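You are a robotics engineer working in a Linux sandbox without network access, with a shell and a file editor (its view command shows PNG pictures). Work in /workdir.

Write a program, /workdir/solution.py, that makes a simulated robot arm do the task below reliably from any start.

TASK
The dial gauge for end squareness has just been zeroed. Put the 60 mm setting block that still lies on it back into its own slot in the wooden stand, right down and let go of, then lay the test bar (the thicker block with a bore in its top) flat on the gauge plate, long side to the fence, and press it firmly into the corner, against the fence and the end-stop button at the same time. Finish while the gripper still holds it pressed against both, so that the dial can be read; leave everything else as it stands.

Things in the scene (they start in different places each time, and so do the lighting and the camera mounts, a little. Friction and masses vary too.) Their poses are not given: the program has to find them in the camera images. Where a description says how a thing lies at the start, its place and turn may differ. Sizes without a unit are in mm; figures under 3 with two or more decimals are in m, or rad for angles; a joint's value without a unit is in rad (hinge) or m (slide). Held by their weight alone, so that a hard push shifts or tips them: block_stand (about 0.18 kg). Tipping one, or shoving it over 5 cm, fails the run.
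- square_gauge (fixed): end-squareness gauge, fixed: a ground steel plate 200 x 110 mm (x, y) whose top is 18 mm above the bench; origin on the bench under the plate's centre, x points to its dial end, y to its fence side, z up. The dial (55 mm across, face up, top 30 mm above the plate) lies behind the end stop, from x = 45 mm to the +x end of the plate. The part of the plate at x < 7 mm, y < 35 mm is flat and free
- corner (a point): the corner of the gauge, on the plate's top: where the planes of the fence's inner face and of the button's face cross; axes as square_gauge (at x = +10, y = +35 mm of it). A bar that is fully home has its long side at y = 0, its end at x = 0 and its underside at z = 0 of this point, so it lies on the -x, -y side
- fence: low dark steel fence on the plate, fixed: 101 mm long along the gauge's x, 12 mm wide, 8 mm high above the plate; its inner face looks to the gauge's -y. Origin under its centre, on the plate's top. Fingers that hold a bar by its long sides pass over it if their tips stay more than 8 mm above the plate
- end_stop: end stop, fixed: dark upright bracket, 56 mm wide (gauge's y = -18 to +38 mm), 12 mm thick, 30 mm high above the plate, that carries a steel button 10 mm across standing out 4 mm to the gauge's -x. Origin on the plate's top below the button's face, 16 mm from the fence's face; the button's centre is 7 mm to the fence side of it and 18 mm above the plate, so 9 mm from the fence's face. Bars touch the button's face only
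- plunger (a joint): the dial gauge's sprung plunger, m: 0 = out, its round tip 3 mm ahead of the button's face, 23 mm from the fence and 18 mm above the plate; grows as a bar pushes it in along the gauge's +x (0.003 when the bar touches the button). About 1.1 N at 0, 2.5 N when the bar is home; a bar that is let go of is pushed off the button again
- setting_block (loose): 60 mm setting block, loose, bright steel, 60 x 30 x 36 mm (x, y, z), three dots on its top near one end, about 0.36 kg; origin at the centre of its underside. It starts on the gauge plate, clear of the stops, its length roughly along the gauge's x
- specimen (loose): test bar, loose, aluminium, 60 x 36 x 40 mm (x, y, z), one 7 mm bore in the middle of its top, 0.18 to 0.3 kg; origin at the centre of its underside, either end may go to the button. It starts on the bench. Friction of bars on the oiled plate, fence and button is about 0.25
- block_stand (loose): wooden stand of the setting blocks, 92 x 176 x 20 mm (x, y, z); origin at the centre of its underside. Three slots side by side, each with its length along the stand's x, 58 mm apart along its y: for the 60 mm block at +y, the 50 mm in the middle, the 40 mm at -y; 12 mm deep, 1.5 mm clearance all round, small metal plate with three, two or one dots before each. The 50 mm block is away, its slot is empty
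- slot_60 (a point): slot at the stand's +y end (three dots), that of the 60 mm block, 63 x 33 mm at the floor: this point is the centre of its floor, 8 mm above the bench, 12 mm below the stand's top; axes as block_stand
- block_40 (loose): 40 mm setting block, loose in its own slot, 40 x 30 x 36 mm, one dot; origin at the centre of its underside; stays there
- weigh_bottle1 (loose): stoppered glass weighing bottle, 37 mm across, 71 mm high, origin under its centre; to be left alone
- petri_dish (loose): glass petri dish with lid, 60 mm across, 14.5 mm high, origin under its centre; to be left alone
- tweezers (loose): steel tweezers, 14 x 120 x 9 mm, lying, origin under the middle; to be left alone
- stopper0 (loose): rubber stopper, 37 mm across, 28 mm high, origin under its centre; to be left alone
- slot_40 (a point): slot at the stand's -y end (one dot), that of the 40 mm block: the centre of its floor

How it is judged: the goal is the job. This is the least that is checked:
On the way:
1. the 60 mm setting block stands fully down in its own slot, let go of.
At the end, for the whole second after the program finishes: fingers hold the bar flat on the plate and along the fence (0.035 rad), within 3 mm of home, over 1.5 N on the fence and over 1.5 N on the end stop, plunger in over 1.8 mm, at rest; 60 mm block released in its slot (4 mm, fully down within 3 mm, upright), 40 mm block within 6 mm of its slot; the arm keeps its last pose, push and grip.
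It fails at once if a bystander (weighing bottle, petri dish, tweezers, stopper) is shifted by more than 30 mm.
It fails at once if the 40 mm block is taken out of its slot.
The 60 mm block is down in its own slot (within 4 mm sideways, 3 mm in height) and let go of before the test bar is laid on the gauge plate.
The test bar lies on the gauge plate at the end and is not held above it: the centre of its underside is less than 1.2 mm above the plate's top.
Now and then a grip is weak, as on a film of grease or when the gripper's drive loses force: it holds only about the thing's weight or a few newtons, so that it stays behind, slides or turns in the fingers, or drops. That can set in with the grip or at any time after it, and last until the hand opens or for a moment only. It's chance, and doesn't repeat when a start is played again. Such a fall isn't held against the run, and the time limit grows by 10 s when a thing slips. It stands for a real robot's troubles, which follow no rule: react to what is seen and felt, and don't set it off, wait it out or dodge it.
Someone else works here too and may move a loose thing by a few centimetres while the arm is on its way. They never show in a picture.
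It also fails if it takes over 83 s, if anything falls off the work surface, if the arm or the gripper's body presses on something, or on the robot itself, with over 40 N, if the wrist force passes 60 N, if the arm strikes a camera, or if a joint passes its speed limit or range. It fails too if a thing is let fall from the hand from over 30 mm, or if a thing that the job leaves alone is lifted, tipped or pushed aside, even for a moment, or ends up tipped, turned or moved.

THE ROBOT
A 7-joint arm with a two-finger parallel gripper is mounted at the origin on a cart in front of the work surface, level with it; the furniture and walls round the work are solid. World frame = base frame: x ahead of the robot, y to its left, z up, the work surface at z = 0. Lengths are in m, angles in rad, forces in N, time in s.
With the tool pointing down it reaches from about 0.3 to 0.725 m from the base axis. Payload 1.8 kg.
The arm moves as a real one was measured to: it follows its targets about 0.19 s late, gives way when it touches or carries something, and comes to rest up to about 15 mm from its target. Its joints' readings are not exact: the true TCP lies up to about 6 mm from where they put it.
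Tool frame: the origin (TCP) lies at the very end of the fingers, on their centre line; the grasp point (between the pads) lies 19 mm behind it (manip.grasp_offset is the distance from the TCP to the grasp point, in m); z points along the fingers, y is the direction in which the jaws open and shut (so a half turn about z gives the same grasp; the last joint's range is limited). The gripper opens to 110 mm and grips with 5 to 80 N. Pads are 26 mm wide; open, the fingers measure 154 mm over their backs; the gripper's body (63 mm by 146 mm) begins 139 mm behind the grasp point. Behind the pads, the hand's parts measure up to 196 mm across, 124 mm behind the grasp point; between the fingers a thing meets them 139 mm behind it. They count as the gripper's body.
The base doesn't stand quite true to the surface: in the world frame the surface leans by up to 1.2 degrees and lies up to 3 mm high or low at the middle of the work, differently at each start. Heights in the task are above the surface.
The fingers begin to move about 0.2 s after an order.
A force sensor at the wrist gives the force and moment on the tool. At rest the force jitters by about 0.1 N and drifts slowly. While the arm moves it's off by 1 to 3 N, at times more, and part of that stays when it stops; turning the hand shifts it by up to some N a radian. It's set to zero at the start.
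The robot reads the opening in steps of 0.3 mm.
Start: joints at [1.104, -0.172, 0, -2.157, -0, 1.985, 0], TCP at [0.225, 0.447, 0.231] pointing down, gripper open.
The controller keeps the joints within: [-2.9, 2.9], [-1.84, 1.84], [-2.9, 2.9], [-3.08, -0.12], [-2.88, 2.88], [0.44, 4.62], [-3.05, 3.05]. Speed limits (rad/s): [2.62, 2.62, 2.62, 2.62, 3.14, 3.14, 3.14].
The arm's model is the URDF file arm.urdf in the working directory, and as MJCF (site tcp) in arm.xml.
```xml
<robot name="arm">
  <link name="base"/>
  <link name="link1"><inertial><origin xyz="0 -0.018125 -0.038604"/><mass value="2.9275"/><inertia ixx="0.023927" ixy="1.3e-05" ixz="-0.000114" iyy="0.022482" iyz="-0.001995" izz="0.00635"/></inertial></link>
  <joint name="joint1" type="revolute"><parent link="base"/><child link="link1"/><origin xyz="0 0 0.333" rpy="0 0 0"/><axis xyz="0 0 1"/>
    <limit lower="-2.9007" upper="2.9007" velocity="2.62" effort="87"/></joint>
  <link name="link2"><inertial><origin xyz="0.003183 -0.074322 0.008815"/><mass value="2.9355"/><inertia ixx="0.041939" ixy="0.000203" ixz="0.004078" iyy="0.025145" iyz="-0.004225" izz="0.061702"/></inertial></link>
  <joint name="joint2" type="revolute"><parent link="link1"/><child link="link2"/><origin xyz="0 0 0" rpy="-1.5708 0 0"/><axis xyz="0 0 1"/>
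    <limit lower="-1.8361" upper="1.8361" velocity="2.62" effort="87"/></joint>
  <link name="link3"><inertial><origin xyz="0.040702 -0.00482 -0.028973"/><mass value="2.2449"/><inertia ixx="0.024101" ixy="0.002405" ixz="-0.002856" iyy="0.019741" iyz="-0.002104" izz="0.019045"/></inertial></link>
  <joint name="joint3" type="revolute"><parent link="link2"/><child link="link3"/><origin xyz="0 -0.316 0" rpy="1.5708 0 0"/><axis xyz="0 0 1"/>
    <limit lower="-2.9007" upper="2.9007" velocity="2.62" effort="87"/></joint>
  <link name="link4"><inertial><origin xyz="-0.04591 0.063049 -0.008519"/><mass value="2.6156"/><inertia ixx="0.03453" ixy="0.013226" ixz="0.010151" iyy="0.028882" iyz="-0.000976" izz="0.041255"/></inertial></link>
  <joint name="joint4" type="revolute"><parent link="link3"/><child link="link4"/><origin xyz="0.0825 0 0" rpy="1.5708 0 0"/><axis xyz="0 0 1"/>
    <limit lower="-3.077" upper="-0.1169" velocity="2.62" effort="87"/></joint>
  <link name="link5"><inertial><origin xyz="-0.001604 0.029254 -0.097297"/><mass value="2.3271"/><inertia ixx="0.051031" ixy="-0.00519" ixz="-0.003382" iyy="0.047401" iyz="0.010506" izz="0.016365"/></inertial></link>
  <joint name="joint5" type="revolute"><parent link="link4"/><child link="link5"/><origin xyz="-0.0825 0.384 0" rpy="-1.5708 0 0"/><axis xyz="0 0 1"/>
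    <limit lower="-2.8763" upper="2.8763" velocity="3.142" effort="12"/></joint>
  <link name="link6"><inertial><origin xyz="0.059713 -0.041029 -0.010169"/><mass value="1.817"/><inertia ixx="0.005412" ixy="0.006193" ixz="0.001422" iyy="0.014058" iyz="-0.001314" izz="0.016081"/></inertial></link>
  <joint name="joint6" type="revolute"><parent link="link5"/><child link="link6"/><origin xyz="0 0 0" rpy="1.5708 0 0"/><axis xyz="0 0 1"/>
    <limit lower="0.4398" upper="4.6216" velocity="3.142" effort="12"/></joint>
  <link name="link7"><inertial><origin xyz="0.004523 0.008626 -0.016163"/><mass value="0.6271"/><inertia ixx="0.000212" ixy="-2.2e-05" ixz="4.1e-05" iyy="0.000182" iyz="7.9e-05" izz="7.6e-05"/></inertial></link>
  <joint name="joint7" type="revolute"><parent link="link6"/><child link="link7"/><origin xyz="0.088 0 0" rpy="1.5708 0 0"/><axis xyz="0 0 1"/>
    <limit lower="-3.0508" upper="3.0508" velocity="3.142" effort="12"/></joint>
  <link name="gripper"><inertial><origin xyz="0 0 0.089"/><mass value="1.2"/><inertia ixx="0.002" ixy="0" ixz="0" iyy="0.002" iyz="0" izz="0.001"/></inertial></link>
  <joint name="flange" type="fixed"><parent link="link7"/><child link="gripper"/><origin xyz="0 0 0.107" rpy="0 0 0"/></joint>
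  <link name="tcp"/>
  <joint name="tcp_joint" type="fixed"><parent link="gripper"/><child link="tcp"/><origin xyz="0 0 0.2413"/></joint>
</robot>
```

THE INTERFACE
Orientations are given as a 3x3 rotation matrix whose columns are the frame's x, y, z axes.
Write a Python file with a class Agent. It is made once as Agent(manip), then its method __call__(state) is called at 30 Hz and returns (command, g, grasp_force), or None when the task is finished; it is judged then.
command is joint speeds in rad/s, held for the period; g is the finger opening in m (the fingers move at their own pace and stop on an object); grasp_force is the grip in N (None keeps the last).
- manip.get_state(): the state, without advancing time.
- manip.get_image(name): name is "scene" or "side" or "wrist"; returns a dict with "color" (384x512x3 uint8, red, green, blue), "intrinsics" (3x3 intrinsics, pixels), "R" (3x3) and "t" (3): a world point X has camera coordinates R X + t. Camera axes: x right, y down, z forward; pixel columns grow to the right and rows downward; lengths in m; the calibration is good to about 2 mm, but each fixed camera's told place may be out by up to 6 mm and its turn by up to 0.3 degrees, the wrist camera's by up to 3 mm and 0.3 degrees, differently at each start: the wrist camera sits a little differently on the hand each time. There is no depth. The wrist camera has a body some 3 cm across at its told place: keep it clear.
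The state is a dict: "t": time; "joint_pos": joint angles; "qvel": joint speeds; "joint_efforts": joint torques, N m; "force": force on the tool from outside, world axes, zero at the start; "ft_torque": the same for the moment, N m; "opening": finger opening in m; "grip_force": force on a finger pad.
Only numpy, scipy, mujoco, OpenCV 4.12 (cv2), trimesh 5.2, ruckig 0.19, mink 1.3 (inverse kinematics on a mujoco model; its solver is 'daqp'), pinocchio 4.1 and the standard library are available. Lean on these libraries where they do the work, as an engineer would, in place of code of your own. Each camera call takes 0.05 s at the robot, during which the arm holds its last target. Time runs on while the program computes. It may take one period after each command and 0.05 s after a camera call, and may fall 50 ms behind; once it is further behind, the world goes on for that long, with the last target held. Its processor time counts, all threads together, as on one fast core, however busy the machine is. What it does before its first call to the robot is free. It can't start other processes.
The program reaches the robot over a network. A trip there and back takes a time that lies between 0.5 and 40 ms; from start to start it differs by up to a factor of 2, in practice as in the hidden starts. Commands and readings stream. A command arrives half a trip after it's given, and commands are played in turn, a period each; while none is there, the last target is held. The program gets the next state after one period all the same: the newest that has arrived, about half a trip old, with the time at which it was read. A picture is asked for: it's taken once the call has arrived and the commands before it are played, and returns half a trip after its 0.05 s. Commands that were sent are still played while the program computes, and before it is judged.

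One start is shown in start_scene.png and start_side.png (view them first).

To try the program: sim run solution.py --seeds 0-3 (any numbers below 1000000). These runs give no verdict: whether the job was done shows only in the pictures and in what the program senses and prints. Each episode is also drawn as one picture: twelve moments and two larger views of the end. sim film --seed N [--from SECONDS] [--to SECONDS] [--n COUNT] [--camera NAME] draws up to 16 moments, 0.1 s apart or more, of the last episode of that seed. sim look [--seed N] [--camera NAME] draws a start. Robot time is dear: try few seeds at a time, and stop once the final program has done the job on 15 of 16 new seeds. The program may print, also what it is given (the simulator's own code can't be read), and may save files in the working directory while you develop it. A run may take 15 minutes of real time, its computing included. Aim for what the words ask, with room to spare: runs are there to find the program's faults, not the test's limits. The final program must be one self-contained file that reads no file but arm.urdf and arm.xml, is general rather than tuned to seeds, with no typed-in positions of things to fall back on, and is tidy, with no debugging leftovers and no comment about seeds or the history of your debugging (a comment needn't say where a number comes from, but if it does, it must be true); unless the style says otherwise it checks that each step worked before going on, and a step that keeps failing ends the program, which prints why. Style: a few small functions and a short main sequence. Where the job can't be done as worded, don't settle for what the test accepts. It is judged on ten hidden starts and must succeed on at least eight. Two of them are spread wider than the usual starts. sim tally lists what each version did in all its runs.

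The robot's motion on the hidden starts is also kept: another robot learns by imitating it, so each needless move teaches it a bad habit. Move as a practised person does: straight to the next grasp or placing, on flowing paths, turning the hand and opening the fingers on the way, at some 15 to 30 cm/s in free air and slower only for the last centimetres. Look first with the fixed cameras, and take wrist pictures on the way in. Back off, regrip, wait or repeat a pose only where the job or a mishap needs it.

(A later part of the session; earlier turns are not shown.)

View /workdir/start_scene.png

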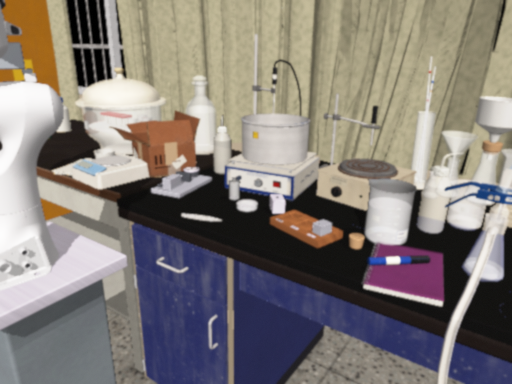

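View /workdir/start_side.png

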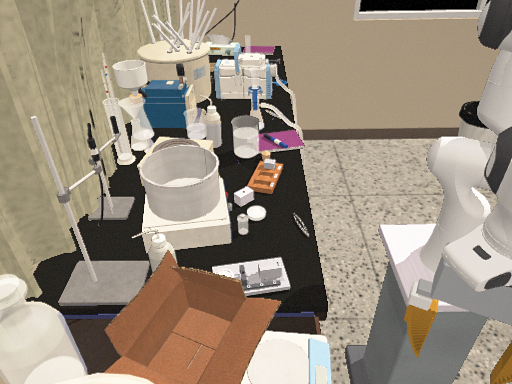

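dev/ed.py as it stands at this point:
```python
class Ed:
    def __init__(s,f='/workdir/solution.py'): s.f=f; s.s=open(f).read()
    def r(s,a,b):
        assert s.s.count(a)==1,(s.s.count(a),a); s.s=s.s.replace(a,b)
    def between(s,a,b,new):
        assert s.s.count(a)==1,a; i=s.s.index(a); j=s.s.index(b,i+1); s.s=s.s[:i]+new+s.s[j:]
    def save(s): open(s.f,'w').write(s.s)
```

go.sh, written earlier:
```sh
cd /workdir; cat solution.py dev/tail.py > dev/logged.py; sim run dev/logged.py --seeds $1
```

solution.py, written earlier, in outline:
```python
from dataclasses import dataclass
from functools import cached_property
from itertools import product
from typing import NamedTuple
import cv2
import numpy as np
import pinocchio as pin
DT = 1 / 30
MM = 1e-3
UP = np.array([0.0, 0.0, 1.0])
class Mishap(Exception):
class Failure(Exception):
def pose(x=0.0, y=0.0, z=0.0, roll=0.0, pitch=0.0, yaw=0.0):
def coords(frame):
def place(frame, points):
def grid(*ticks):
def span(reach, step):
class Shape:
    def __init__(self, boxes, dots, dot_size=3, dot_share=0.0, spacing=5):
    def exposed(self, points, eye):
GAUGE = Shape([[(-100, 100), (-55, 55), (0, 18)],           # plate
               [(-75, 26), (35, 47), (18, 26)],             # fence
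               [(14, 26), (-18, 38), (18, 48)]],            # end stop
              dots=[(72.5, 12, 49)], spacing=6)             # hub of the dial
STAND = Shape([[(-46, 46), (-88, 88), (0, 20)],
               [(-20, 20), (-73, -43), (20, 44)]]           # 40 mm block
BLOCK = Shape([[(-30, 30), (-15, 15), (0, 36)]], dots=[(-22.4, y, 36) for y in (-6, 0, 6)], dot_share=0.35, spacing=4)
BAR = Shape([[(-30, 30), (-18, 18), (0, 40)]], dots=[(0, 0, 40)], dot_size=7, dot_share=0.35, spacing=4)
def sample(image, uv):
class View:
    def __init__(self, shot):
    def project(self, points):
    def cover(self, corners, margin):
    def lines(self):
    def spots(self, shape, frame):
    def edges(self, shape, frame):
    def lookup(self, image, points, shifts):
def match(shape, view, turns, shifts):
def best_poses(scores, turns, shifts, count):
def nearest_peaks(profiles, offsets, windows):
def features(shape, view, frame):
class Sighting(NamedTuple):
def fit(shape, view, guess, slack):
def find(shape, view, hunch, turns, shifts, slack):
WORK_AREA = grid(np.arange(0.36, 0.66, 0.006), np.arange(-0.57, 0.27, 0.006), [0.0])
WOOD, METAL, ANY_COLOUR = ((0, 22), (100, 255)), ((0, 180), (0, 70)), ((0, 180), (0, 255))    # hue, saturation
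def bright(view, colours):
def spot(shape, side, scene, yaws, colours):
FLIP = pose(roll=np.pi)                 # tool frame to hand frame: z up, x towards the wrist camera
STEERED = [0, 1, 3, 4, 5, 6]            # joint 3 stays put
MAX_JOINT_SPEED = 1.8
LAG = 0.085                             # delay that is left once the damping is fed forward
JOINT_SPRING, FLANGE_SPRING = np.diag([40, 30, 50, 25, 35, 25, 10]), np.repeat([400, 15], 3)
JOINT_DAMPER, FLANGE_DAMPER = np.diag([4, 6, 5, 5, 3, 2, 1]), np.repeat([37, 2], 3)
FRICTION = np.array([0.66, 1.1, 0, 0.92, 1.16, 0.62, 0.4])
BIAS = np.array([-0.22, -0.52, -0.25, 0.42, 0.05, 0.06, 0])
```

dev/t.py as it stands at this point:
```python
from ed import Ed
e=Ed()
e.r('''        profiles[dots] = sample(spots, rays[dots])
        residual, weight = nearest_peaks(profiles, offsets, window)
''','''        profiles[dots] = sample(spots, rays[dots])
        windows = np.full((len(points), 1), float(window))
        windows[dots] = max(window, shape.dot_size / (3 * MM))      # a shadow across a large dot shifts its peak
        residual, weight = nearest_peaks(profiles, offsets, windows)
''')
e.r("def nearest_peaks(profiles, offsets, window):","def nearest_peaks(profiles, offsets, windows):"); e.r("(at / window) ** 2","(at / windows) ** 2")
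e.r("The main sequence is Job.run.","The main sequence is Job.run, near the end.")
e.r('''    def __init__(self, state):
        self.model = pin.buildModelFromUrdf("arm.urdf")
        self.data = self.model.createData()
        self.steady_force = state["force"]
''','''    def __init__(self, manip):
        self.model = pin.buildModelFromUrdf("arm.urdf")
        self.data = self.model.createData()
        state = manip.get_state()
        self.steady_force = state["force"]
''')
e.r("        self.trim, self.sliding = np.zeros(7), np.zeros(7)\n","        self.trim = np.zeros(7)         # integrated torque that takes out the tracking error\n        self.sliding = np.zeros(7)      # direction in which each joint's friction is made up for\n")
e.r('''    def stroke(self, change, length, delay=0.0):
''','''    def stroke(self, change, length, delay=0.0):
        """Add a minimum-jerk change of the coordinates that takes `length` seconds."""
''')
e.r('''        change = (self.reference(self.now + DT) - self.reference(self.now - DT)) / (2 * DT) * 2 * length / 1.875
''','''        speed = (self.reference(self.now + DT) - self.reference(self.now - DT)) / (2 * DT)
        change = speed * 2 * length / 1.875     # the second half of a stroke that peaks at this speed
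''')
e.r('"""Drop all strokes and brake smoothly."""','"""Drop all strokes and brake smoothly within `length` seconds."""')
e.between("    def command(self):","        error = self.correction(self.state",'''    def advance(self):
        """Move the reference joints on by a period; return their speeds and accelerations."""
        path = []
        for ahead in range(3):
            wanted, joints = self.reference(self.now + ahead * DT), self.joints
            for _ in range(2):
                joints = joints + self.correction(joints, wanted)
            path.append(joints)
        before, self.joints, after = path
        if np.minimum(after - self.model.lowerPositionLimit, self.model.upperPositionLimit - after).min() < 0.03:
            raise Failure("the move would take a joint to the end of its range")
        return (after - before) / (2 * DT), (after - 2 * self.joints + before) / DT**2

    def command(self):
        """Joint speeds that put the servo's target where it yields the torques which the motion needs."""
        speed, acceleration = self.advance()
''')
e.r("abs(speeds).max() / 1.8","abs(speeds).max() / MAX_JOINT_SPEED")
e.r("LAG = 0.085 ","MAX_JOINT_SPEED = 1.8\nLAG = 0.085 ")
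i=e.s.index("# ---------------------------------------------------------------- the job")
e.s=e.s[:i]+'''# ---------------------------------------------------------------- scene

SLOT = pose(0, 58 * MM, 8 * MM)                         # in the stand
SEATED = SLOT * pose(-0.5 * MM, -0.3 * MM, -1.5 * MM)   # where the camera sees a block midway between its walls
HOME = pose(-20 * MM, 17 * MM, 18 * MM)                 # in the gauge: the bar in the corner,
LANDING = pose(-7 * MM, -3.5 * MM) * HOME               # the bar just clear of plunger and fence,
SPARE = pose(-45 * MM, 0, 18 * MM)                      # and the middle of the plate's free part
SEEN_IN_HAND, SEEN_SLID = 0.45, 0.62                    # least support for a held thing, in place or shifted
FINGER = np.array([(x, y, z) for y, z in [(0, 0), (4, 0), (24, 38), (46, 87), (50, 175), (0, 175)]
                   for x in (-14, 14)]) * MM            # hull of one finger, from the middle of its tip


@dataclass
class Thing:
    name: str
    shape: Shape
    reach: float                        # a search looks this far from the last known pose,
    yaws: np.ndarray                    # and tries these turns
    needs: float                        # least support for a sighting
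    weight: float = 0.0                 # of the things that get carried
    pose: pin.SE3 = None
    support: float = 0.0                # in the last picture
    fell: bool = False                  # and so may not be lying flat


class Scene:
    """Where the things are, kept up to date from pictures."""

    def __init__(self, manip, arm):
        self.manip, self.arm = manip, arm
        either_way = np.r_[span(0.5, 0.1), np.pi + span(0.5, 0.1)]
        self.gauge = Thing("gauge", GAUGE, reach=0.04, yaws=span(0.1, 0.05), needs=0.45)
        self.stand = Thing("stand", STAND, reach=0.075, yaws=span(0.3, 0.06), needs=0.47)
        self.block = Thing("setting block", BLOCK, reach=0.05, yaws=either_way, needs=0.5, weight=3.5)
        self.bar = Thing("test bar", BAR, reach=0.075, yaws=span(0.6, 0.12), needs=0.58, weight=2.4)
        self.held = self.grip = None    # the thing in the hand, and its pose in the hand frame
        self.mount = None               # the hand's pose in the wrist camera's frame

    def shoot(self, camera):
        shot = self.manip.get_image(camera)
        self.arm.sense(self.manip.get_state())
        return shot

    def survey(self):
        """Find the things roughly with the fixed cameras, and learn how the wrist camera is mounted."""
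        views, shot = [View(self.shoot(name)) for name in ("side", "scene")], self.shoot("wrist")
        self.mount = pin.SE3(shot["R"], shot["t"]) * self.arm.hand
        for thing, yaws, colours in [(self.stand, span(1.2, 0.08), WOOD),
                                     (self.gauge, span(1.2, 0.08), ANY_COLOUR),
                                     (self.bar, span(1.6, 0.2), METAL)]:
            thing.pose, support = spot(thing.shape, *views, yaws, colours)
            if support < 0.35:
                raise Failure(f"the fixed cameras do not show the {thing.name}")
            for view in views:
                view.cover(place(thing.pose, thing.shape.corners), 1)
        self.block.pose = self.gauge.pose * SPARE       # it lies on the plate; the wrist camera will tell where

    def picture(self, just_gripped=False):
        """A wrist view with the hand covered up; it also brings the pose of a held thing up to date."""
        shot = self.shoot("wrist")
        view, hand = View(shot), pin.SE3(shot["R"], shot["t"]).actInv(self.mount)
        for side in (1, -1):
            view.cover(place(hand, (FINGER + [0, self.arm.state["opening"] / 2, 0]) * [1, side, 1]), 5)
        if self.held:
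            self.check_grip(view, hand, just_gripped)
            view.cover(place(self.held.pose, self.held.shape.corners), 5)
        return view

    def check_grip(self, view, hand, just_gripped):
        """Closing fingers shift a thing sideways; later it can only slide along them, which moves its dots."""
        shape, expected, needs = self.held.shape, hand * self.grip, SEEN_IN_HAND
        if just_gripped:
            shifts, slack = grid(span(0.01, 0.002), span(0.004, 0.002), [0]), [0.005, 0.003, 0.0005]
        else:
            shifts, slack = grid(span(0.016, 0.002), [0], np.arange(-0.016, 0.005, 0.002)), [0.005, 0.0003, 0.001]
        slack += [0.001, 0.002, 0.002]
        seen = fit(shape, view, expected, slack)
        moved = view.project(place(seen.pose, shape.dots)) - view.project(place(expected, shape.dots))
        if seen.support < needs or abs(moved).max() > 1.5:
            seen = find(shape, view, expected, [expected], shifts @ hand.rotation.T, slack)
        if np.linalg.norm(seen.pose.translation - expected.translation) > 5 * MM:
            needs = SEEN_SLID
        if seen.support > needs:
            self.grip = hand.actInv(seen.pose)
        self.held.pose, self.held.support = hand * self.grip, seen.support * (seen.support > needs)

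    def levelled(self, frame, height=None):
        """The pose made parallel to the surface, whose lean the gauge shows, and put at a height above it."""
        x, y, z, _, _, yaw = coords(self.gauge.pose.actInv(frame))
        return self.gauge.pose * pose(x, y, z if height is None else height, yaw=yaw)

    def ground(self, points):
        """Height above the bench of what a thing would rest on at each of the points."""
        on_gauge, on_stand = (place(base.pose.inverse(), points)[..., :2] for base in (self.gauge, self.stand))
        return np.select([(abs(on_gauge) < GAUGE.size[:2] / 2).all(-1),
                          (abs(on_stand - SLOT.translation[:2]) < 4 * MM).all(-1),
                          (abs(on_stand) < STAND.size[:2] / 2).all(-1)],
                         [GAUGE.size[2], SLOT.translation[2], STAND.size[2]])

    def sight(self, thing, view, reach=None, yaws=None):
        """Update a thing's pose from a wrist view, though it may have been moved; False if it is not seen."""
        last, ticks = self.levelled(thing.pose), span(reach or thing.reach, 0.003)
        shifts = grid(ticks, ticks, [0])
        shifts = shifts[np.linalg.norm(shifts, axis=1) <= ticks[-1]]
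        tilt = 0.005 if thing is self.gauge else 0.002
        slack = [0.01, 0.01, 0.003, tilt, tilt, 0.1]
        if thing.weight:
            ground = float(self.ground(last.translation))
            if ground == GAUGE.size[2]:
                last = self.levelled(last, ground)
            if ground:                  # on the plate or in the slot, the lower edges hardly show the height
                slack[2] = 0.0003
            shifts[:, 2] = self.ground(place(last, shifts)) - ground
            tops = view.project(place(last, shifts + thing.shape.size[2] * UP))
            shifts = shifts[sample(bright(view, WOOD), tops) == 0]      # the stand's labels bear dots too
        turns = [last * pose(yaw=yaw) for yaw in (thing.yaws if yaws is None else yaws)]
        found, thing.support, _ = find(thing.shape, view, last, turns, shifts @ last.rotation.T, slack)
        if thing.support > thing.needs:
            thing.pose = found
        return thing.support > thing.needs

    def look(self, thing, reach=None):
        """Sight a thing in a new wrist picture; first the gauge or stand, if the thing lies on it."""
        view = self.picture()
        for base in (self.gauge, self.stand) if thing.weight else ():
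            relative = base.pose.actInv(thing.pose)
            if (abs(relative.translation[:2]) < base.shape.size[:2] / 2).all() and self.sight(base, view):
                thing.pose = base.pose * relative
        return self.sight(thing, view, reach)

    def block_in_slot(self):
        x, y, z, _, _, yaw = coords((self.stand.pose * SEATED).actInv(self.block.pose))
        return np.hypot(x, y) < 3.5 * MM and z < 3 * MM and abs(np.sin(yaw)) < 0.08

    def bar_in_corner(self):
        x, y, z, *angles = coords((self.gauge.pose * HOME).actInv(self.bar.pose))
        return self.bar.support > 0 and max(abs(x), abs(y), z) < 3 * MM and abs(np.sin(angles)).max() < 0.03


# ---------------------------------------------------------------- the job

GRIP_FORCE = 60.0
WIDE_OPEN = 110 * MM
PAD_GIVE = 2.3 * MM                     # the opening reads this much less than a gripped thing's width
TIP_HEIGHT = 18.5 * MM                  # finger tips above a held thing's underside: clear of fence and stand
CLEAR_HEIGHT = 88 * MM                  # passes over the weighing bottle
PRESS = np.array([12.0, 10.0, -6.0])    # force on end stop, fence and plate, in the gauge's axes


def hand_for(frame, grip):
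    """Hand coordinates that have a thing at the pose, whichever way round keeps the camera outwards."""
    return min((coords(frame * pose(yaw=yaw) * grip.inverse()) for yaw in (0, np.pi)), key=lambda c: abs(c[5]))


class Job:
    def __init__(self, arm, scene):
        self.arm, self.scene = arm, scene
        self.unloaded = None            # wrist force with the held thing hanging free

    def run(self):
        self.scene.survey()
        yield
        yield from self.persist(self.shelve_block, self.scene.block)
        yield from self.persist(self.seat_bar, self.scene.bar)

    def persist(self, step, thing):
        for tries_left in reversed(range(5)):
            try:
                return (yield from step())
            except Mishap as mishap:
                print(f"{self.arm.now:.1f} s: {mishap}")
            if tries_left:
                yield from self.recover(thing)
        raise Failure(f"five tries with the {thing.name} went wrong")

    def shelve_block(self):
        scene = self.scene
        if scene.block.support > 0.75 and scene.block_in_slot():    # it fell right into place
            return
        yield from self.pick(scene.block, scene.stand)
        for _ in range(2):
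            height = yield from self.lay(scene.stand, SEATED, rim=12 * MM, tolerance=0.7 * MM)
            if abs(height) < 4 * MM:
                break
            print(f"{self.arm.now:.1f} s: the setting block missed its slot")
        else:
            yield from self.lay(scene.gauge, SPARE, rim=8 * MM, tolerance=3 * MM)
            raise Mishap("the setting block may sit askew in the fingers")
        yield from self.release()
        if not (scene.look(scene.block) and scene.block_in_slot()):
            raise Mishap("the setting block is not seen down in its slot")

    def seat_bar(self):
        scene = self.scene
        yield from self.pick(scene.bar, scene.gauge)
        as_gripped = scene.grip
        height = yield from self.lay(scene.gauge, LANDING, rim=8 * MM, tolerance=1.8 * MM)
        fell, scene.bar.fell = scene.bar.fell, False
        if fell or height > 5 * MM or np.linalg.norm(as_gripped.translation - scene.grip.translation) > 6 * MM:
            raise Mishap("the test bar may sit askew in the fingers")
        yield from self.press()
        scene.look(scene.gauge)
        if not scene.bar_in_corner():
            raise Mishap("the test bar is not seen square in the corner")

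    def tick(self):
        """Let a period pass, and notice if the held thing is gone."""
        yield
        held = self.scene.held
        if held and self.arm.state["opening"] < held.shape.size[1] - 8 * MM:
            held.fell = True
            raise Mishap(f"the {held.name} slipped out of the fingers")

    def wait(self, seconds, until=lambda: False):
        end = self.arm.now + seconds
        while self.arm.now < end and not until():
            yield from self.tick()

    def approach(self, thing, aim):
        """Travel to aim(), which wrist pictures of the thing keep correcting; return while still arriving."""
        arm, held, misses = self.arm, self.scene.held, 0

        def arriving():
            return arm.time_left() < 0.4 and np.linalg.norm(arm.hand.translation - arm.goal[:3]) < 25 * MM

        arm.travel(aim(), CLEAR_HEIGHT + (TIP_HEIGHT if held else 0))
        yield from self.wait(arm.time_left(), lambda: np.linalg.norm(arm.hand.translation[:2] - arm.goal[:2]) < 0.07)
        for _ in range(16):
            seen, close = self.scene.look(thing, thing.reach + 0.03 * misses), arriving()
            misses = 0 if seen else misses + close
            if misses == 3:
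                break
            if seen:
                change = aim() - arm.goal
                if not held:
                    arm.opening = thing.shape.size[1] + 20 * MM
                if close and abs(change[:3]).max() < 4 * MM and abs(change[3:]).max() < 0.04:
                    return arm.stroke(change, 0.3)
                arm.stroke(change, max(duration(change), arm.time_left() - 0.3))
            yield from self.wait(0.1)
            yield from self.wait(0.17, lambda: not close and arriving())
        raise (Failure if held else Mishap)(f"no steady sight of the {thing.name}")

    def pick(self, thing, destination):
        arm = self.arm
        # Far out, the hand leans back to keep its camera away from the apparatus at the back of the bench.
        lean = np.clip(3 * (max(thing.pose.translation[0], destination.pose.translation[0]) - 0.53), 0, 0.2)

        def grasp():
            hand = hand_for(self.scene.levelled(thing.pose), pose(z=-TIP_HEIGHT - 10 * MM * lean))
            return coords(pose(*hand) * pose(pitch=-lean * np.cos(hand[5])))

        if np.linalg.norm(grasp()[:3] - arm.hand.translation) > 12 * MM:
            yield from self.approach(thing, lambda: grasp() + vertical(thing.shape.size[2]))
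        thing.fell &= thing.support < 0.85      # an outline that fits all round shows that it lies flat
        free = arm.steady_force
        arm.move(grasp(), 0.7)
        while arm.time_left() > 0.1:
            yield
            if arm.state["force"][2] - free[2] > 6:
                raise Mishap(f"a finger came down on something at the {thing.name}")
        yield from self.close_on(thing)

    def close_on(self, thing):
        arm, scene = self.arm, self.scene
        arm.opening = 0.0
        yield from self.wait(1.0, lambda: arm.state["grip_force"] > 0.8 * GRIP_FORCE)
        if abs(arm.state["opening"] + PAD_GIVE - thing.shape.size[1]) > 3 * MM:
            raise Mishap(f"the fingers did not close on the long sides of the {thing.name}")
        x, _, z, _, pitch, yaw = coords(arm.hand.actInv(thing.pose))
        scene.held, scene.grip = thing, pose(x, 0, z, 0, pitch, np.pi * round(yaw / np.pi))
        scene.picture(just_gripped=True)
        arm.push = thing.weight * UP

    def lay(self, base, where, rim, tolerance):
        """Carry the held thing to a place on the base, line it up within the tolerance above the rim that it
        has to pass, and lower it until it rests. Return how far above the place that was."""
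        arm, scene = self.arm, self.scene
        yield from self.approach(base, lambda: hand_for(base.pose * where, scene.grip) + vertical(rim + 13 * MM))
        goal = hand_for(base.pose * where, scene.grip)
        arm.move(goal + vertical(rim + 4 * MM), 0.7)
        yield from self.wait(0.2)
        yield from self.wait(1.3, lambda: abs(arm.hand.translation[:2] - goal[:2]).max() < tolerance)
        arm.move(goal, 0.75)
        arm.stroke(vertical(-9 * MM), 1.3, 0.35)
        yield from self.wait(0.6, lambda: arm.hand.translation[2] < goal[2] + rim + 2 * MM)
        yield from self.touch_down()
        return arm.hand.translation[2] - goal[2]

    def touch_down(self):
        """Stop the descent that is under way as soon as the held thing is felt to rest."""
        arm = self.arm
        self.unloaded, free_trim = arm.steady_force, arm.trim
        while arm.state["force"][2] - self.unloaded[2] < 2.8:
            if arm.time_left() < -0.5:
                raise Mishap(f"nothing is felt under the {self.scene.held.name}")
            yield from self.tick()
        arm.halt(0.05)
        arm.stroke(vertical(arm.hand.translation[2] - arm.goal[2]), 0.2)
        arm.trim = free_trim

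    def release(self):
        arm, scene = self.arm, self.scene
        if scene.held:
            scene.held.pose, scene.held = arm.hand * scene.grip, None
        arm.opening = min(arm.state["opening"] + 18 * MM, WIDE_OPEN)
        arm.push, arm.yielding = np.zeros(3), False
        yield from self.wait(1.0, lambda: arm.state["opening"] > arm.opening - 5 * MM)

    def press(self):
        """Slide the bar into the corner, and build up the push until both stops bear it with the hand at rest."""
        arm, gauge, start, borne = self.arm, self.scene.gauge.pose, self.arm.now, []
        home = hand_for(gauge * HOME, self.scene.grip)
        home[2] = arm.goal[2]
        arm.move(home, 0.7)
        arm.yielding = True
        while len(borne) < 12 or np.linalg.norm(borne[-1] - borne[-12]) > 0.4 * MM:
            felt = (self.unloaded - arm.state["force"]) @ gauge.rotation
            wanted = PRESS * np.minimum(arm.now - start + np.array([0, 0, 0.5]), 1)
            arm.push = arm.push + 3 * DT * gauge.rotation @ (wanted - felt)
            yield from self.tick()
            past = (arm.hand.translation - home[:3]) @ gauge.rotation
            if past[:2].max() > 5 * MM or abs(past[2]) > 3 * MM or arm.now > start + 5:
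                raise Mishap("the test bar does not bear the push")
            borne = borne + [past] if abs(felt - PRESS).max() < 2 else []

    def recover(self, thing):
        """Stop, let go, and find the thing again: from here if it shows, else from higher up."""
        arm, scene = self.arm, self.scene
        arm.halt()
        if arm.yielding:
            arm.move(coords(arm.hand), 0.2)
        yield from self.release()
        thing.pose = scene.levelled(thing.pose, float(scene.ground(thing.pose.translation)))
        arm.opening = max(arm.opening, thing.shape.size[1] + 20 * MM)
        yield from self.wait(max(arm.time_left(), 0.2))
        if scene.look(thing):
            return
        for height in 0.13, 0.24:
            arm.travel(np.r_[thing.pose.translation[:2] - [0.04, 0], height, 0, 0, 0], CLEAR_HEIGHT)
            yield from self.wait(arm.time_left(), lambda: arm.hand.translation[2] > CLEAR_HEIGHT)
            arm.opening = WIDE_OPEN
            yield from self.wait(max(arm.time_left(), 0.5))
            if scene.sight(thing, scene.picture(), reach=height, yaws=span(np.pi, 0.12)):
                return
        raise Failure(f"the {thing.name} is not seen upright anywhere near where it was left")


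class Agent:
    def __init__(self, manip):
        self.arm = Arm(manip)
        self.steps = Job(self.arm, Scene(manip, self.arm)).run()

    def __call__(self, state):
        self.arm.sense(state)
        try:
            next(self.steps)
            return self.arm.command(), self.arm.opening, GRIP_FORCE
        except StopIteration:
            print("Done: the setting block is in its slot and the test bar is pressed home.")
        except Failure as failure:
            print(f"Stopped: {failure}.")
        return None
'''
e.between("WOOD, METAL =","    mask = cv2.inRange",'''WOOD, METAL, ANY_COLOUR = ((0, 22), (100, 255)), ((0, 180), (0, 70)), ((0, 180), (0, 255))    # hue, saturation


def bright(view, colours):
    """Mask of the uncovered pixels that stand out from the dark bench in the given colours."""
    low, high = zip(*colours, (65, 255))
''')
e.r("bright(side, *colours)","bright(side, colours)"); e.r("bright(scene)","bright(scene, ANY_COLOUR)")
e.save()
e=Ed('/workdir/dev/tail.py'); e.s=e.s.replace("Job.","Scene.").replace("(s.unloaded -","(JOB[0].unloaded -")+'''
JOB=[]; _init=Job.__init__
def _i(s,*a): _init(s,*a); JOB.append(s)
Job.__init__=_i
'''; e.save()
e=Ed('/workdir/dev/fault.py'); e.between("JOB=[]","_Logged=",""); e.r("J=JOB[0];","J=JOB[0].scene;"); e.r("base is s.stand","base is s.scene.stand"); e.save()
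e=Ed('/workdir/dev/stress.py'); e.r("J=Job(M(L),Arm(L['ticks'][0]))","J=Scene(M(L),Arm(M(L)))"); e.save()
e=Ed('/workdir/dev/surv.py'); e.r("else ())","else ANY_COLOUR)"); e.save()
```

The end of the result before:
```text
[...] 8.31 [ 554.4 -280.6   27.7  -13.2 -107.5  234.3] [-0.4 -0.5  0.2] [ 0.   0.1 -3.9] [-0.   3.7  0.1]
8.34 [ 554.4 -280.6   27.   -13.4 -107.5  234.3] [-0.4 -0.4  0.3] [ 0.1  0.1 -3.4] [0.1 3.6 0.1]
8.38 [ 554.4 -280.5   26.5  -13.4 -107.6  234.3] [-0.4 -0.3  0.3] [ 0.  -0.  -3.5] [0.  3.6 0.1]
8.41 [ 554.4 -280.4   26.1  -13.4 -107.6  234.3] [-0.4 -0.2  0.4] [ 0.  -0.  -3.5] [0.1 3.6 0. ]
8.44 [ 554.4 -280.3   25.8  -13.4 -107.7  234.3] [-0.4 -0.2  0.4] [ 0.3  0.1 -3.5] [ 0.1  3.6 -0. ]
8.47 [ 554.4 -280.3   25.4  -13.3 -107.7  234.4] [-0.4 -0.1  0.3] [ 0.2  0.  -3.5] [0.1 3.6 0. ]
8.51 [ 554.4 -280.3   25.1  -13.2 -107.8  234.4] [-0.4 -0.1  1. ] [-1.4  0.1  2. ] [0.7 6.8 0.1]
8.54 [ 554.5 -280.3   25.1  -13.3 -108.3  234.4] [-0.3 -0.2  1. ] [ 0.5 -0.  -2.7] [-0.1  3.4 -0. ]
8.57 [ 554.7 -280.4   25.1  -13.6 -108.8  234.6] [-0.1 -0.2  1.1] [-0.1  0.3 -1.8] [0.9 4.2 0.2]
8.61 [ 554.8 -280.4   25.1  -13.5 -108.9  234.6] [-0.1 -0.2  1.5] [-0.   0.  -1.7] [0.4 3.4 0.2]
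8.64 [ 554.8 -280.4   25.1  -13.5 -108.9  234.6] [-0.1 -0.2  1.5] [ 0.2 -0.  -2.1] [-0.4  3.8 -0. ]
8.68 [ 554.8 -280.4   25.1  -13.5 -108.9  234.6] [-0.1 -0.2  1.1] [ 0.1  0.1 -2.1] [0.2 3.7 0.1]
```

```bash
cd /workdir && OMP_NUM_THREADS=1 python3 - <<'E'
import pickle,glob,numpy as np,sys
sys.path.insert(0,'.')
from solution import *
np.set_printoptions(precision=1,suppress=True,linewidth=200)
for fn in sorted(glob.glob('data/run_*.pkl')):
    L=pickle.load(open(fn,'rb')); T=L['ticks']; t=np.array([x['t'] for x in T]); h=np.array([x['hand'] for x in T]); v=np.gradient(h[:,:3],t,axis=0)
    F=[f for f in L['finds'] if f['name']=='STAND']
    held=[f for f in F if L['shots'][f['shot']]['held']]; aft=[f for f in F if not L['shots'][f['shot']]['held']]
    if not aft or not held: continue
    ref=pin.SE3(aft[0]['T'])*SLOT; s=''
    for f in held[1:4]:
        k=np.searchsorted(t,L['shots'][f['shot']]['time'])-1
        s+=' | z%3.0f v%s d%s'%(h[k,2]*1e3-ref.translation[2]*1e3,np.round(v[k]*100).astype(int),coords(ref.actInv(pin.SE3(f['T'])*SLOT))[[0,1,2,5]]*1e3)
    print(fn[9:14],s)
E
```

```text
27433  | z 78 v[ -1 -15 -11] d[-0.4 -0.3 -0.2 -0.5] | z 60 v[ -1  -7 -11] d[-0.3 -0.3 -0.2 -0.9]
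31227  | z 77 v[ 0 11 -8] d[-1.  -0.8  0.1  0.2] | z 62 v[  0   5 -10] d[-0.6 -0.6  0.1 -0.1]
32878  | z 79 v[  2 -13 -12] d[-0.3 -0.1  0.5 -2.2] | z 60 v[  1  -6 -12] d[ 0.  -0.2  0.4 -2.6]
33057  | z 82 v[ -1 -16 -12] d[-0.7 -0.2  0.3 -0.4] | z 61 v[ -2  -8 -14] d[-0.4 -0.1  0.4  0.4]
33511  | z 74 v[ 1  8 -9] d[-0.4 -0.6  0.5  2.2] | z 60 v[ 1  3 -8] d[-0.3 -0.4  0.4  2.7]
33963  | z 74 v[ -1  11 -10] d[-0.5 -0.7  0.3 -0.8] | z 59 v[-1  6 -9] d[-0.3 -0.5  0.2 -0. ]
35073  | z 83 v[  3 -11  -9] d[ 0.  -0.3  0.5 -3.3] | z 66 v[  1  -5 -13] d[ 0.1 -0.4  0.3 -3. ]
35205  | z 78 v[ -1  10 -10] d[-0.2 -0.8  0.4 -1.7] | z 61 v[ -1   5 -11] d[ 0.1 -0.5  0.2 -1.9]
39603  | z 79 v[  2 -11 -12] d[-0.3 -1.  -0.3 -0.3] | z 31 v[ 0  0 -4] d[ 0.  -0.1 -0.2 -1.2] | z 26 v[1 0 3] d[ 0.2 -0.2  0.3 -1.5]
39689  | z 79 v[ -5 -13 -10] d[-1.  -1.9  0.9  3.2] | z 64 v[-4 -8 -9] d[-0.8 -1.   0.2  2.3]
47188  | z 80 v[ -2 -10 -12] d[-0.9 -0.3 -0.1  5.5] | z 62 v[ -1  -5 -12] d[-0.6  0.1 -0.3  4.7] | z 41 v[ 0  0 -2] d[-0.4  0.3  0.3  4.9]
47262  | z 82 v[ -3 -14 -12] d[-1.4 -1.5 -0.1  4.2] | z 61 v[ -3  -8 -13] d[-1.  -0.8 -0.8  2. ]
49563  | z 80 v[  0   6 -12] d[-0.8 -0.7 -0.3  2. ] | z 58 v[ -1   0 -11] d[-0.5 -0.5 -0.1  2.1]
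53137  | z 77 v[ -1  -7 -11] d[-0.  -0.8  0.1 -0.6]
53234  | z 74 v[ -1   7 -10] d[-0.5 -0.6  0.4  0.4]
55458  | z 82 v[  2  -8 -14] d[-0.5 -0.7  0.5  0.4] | z 60 v[  1  -4 -13] d[-0.5 -0.6  0.2  1.6] | z 29 v[ 0  0 -4] d[ 0.1 -0.2  0.2 -0.4]
55965  | z 75 v[ 0 10 -9] d[-0.2 -0.9  0.3 -0.2] | z 60 v[ 0  5 -9] d[-0.1 -0.5  0.3  1. ]
58450  | z 77 v[ 1 -6 -9] d[-1.  -0.8  0.   2.1] | z 59 v[  0  -4 -10] d[-0.8 -0.6 -0.1  2. ]
59692  | z 79 v[ -3 -18 -14] d[-0.5 -1.7 -0.1  0.8] | z 52 v[ -5 -10 -11] d[-0.6 -0.9 -0.4  2. ]
```

```bash
cd /workdir && python3 - <<'E'
import sys; sys.path.insert(0,'dev')
from ed import Ed
e=Ed()
e.between("""        arm, scene = self.arm, self.scene
        yield from self.approach(base,""","""        arm.halt(0.05)""",'''        arm, scene = self.arm, self.scene

        def above(height):
            return hand_for(base.pose * where, scene.grip) + vertical(height)

        yield from self.approach(base, lambda: above(rim + 13 * MM))
        arm.move(above(rim + 4 * MM), 0.7)
        yield from self.wait(0.1)
        yield from self.wait(0.4, lambda: arm.hand.translation[2] < arm.goal[2] + 22 * MM)
        scene.look(base)
        goal = above(0)
        arm.move(above(rim + 4 * MM))
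        yield from self.wait(1.3, lambda: abs(arm.hand.translation[:2] - goal[:2]).max() < tolerance)
        arm.move(goal, 0.75)
        arm.stroke(vertical(-9 * MM), 1.3, 0.35)
        yield from self.wait(0.6, lambda: arm.hand.translation[2] < goal[2] + rim + 2 * MM)
        yield from self.touch_down(goal[2])
        return arm.hand.translation[2] - goal[2]

    def touch_down(self, expected):
        """Stop the descent once the held thing is felt to rest; above the expected height, one knock is a graze."""
        arm, knocks = self.arm, 0
        self.unloaded, free_trim = arm.steady_force, arm.trim
        while knocks < (1 if arm.hand.translation[2] < expected + 4 * MM else 2):
            if arm.time_left() < -0.5:
                raise Mishap(f"nothing is felt under the {self.scene.held.name}")
            yield from self.tick()
            knocks = knocks + 1 if arm.state["force"][2] - self.unloaded[2] > 2.8 else 0
''')
e.save()
E
cat dev/fault.py; sh dev/go.sh 206 | tee /tmp/o; K=$(grep -o 'log [0-9]*' /tmp/o | cut -d' ' -f2); OMP_NUM_THREADS=1 python3 dev/show.py $K 4 16.5
```

```text

_Logged=Agent; TRUE_SEATED=SEATED
class Agent(_Logged):
    after=None; fired={}; since={}
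    def __call__(s,st):
        global SEATED
        if s.after is not None:
            s.after.append(np.r_[st['force'],coords(s.arm.forward(st['joint_pos']))[:3]*1e3])
            if len(s.after)<34: return np.zeros(7),s.arm.opening,None
            print('hold: force/pos change',np.ptp(s.after,axis=0)); return None
        out=super().__call__(st)
        if out is None:
            if not HOLD: return None
            s.after=[]; return np.zeros(7),s.arm.opening,None
        J=JOB[0].scene; a=s.arm; v,g,f=out; t=st['t']
        if J.held: s.since.setdefault(J.held.name,t)
        for name,kind in FAULTS:
            key=(name,kind); mine=J.held is not None and name in J.held.name
            if kind.startswith('rim'): continue
            if mine and key not in s.fired:
                dt=t-s.since[J.held.name]; d=np.linalg.norm((a.hand.translation-a.goal[:3])[:2])
                if dict(lift=dt>.05,mid=dt>1.0,late=dt>1 and d<.09,low=dt>1 and a.hand.translation[2]<.066,press=a.yielding)[kind]: s.fired[key]=t; s.w=J.held.shape.size[1]; print('inject',key,round(t,2))
            if key in s.fired:
                if kind=='press':
                    if a.opening>0: s.fired[key]=-1
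                    elif s.fired[key]>0: f=5
                elif t<s.fired[key]+(.45 if kind=='lift' else .36) and a.opening==0: g=s.w+.003
        return v,g,f

_lay=Job.lay; N=[sum(int(k[3:]) for n,k in FAULTS if k.startswith('rim'))]
def lay(s,base,where,**k):
    if base is s.scene.stand and N[0]>0: N[0]-=1; where=where*pose(.003); print('inject rim')
    return (yield from _lay(s,base,where,**k))
Job.lay=lay
seed 206: ran (16.94 s, 0.6 s of it while the program computed)
  peaks (forces smoothed over 0.04 s; joint_speed as a share of its limit): {'wrist_N': 15.95, 'joint_speed': 0.49}; upsets: ['specimen was moved 22 mm at 5.1 s']
  printed:
    slot [ 0.52 -0.62 -0.95  0.52 -0.44 -9.87] 0.82
    home [-0.59  0.05 -2.44  0.31 -3.69 -0.15] 0.8 felt [12.1   9.69 -6.08]
    Done: the setting block is in its slot and the test bar is pressed home.
    log 39603
seed 206 drawn, picture: /workdir/pics/film_93_206.png
1 run
5 4.04 z33 BLOCK(h) [ -3.3  -0.9 -19.5  -0.2 103.1  -1.2] 0.72
6 5.97 z107 BLOCK(h) [ -3.3  -1.  -19.5  -0.4 102.8  -2.7] 0.73 STAND [ 568.1 -339.4    1.4  -11.9   -7.2  227.6] 0.68
7 6.33 z83 BLOCK(h) [ -3.4  -0.7 -19.8  -0.5 102.7  -2.3] 0.76 STAND [ 567.2 -338.6   -0.4  -11.9   -7.2  231.2] 0.73
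8 6.48 z62 BLOCK(h) [ -3.5  -0.9 -19.9  -0.6 102.7  -3.6] 0.73 STAND [ 567.1 -338.    -0.4  -11.8   -7.1  230. ] 0.75
9 6.63 z50 BLOCK(h) [ -3.4  -0.8 -19.8  -0.8 102.5  -4.2] 0.71 STAND [ 567.2 -337.6    0.1  -11.9   -7.2  230.4] 0.75
10 8.15 z24 STAND [ 567.2 -337.2   -0.1  -11.4   -7.1  231.4] 0.80 BLOCK [ 554.1 -281.6    4.8  -10.8   -7.7  221.5] 0.82
11 9.28 z86 BAR [ 457.3 -111.2    1.5  -13.5   -1.8  653.3] 0.91
12 9.62 z79 BAR [ 457.1 -109.2   -3.9  -13.7   -2.6  623.7] 0.83
13 9.97 z59 BAR [ 458.1 -109.8   -4.4  -13.4   -3.   617.7] 0.94
14 10.93 z14 BAR(h) [ -0.3  -1.2 -18.9   0.2  67.2   0.6] 0.86
15 12.28 z107 BAR(h) [ -0.6  -1.2 -19.4   0.3  67.5   0.8] 0.82 GAUGE [ 556.7   75.8   -3.4  -10.8  -12.5 -103.7] 0.81
16 12.63 z93 BAR(h) [ -0.8  -1.1 -19.5   0.5  67.3   1.4] 0.82 GAUGE [556.9  74.2  -4.  -11.5 -13.4 -97.3] 0.86
17 12.78 z74 BAR(h) [ -0.9  -1.1 -19.6   0.6  67.1   2.1] 0.80 GAUGE [557.3  74.   -4.2 -10.1 -14.6 -95.8] 0.86
18 12.93 z59 BAR(h) [ -0.9  -1.1 -19.8   0.8  67.    3.1] 0.78 GAUGE [557.4  74.2  -3.9  -7.6 -14.6 -95.2] 0.85
19 15.59 z33 BAR(h) [ -5.1  -1.1 -20.5   1.   66.7   3.4] 0.80 GAUGE [558.2  74.9  -3.1  -7.3 -13.8 -94.2] 0.82
```

View /workdir/pics/plot.png

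View /workdir/pics/views.png

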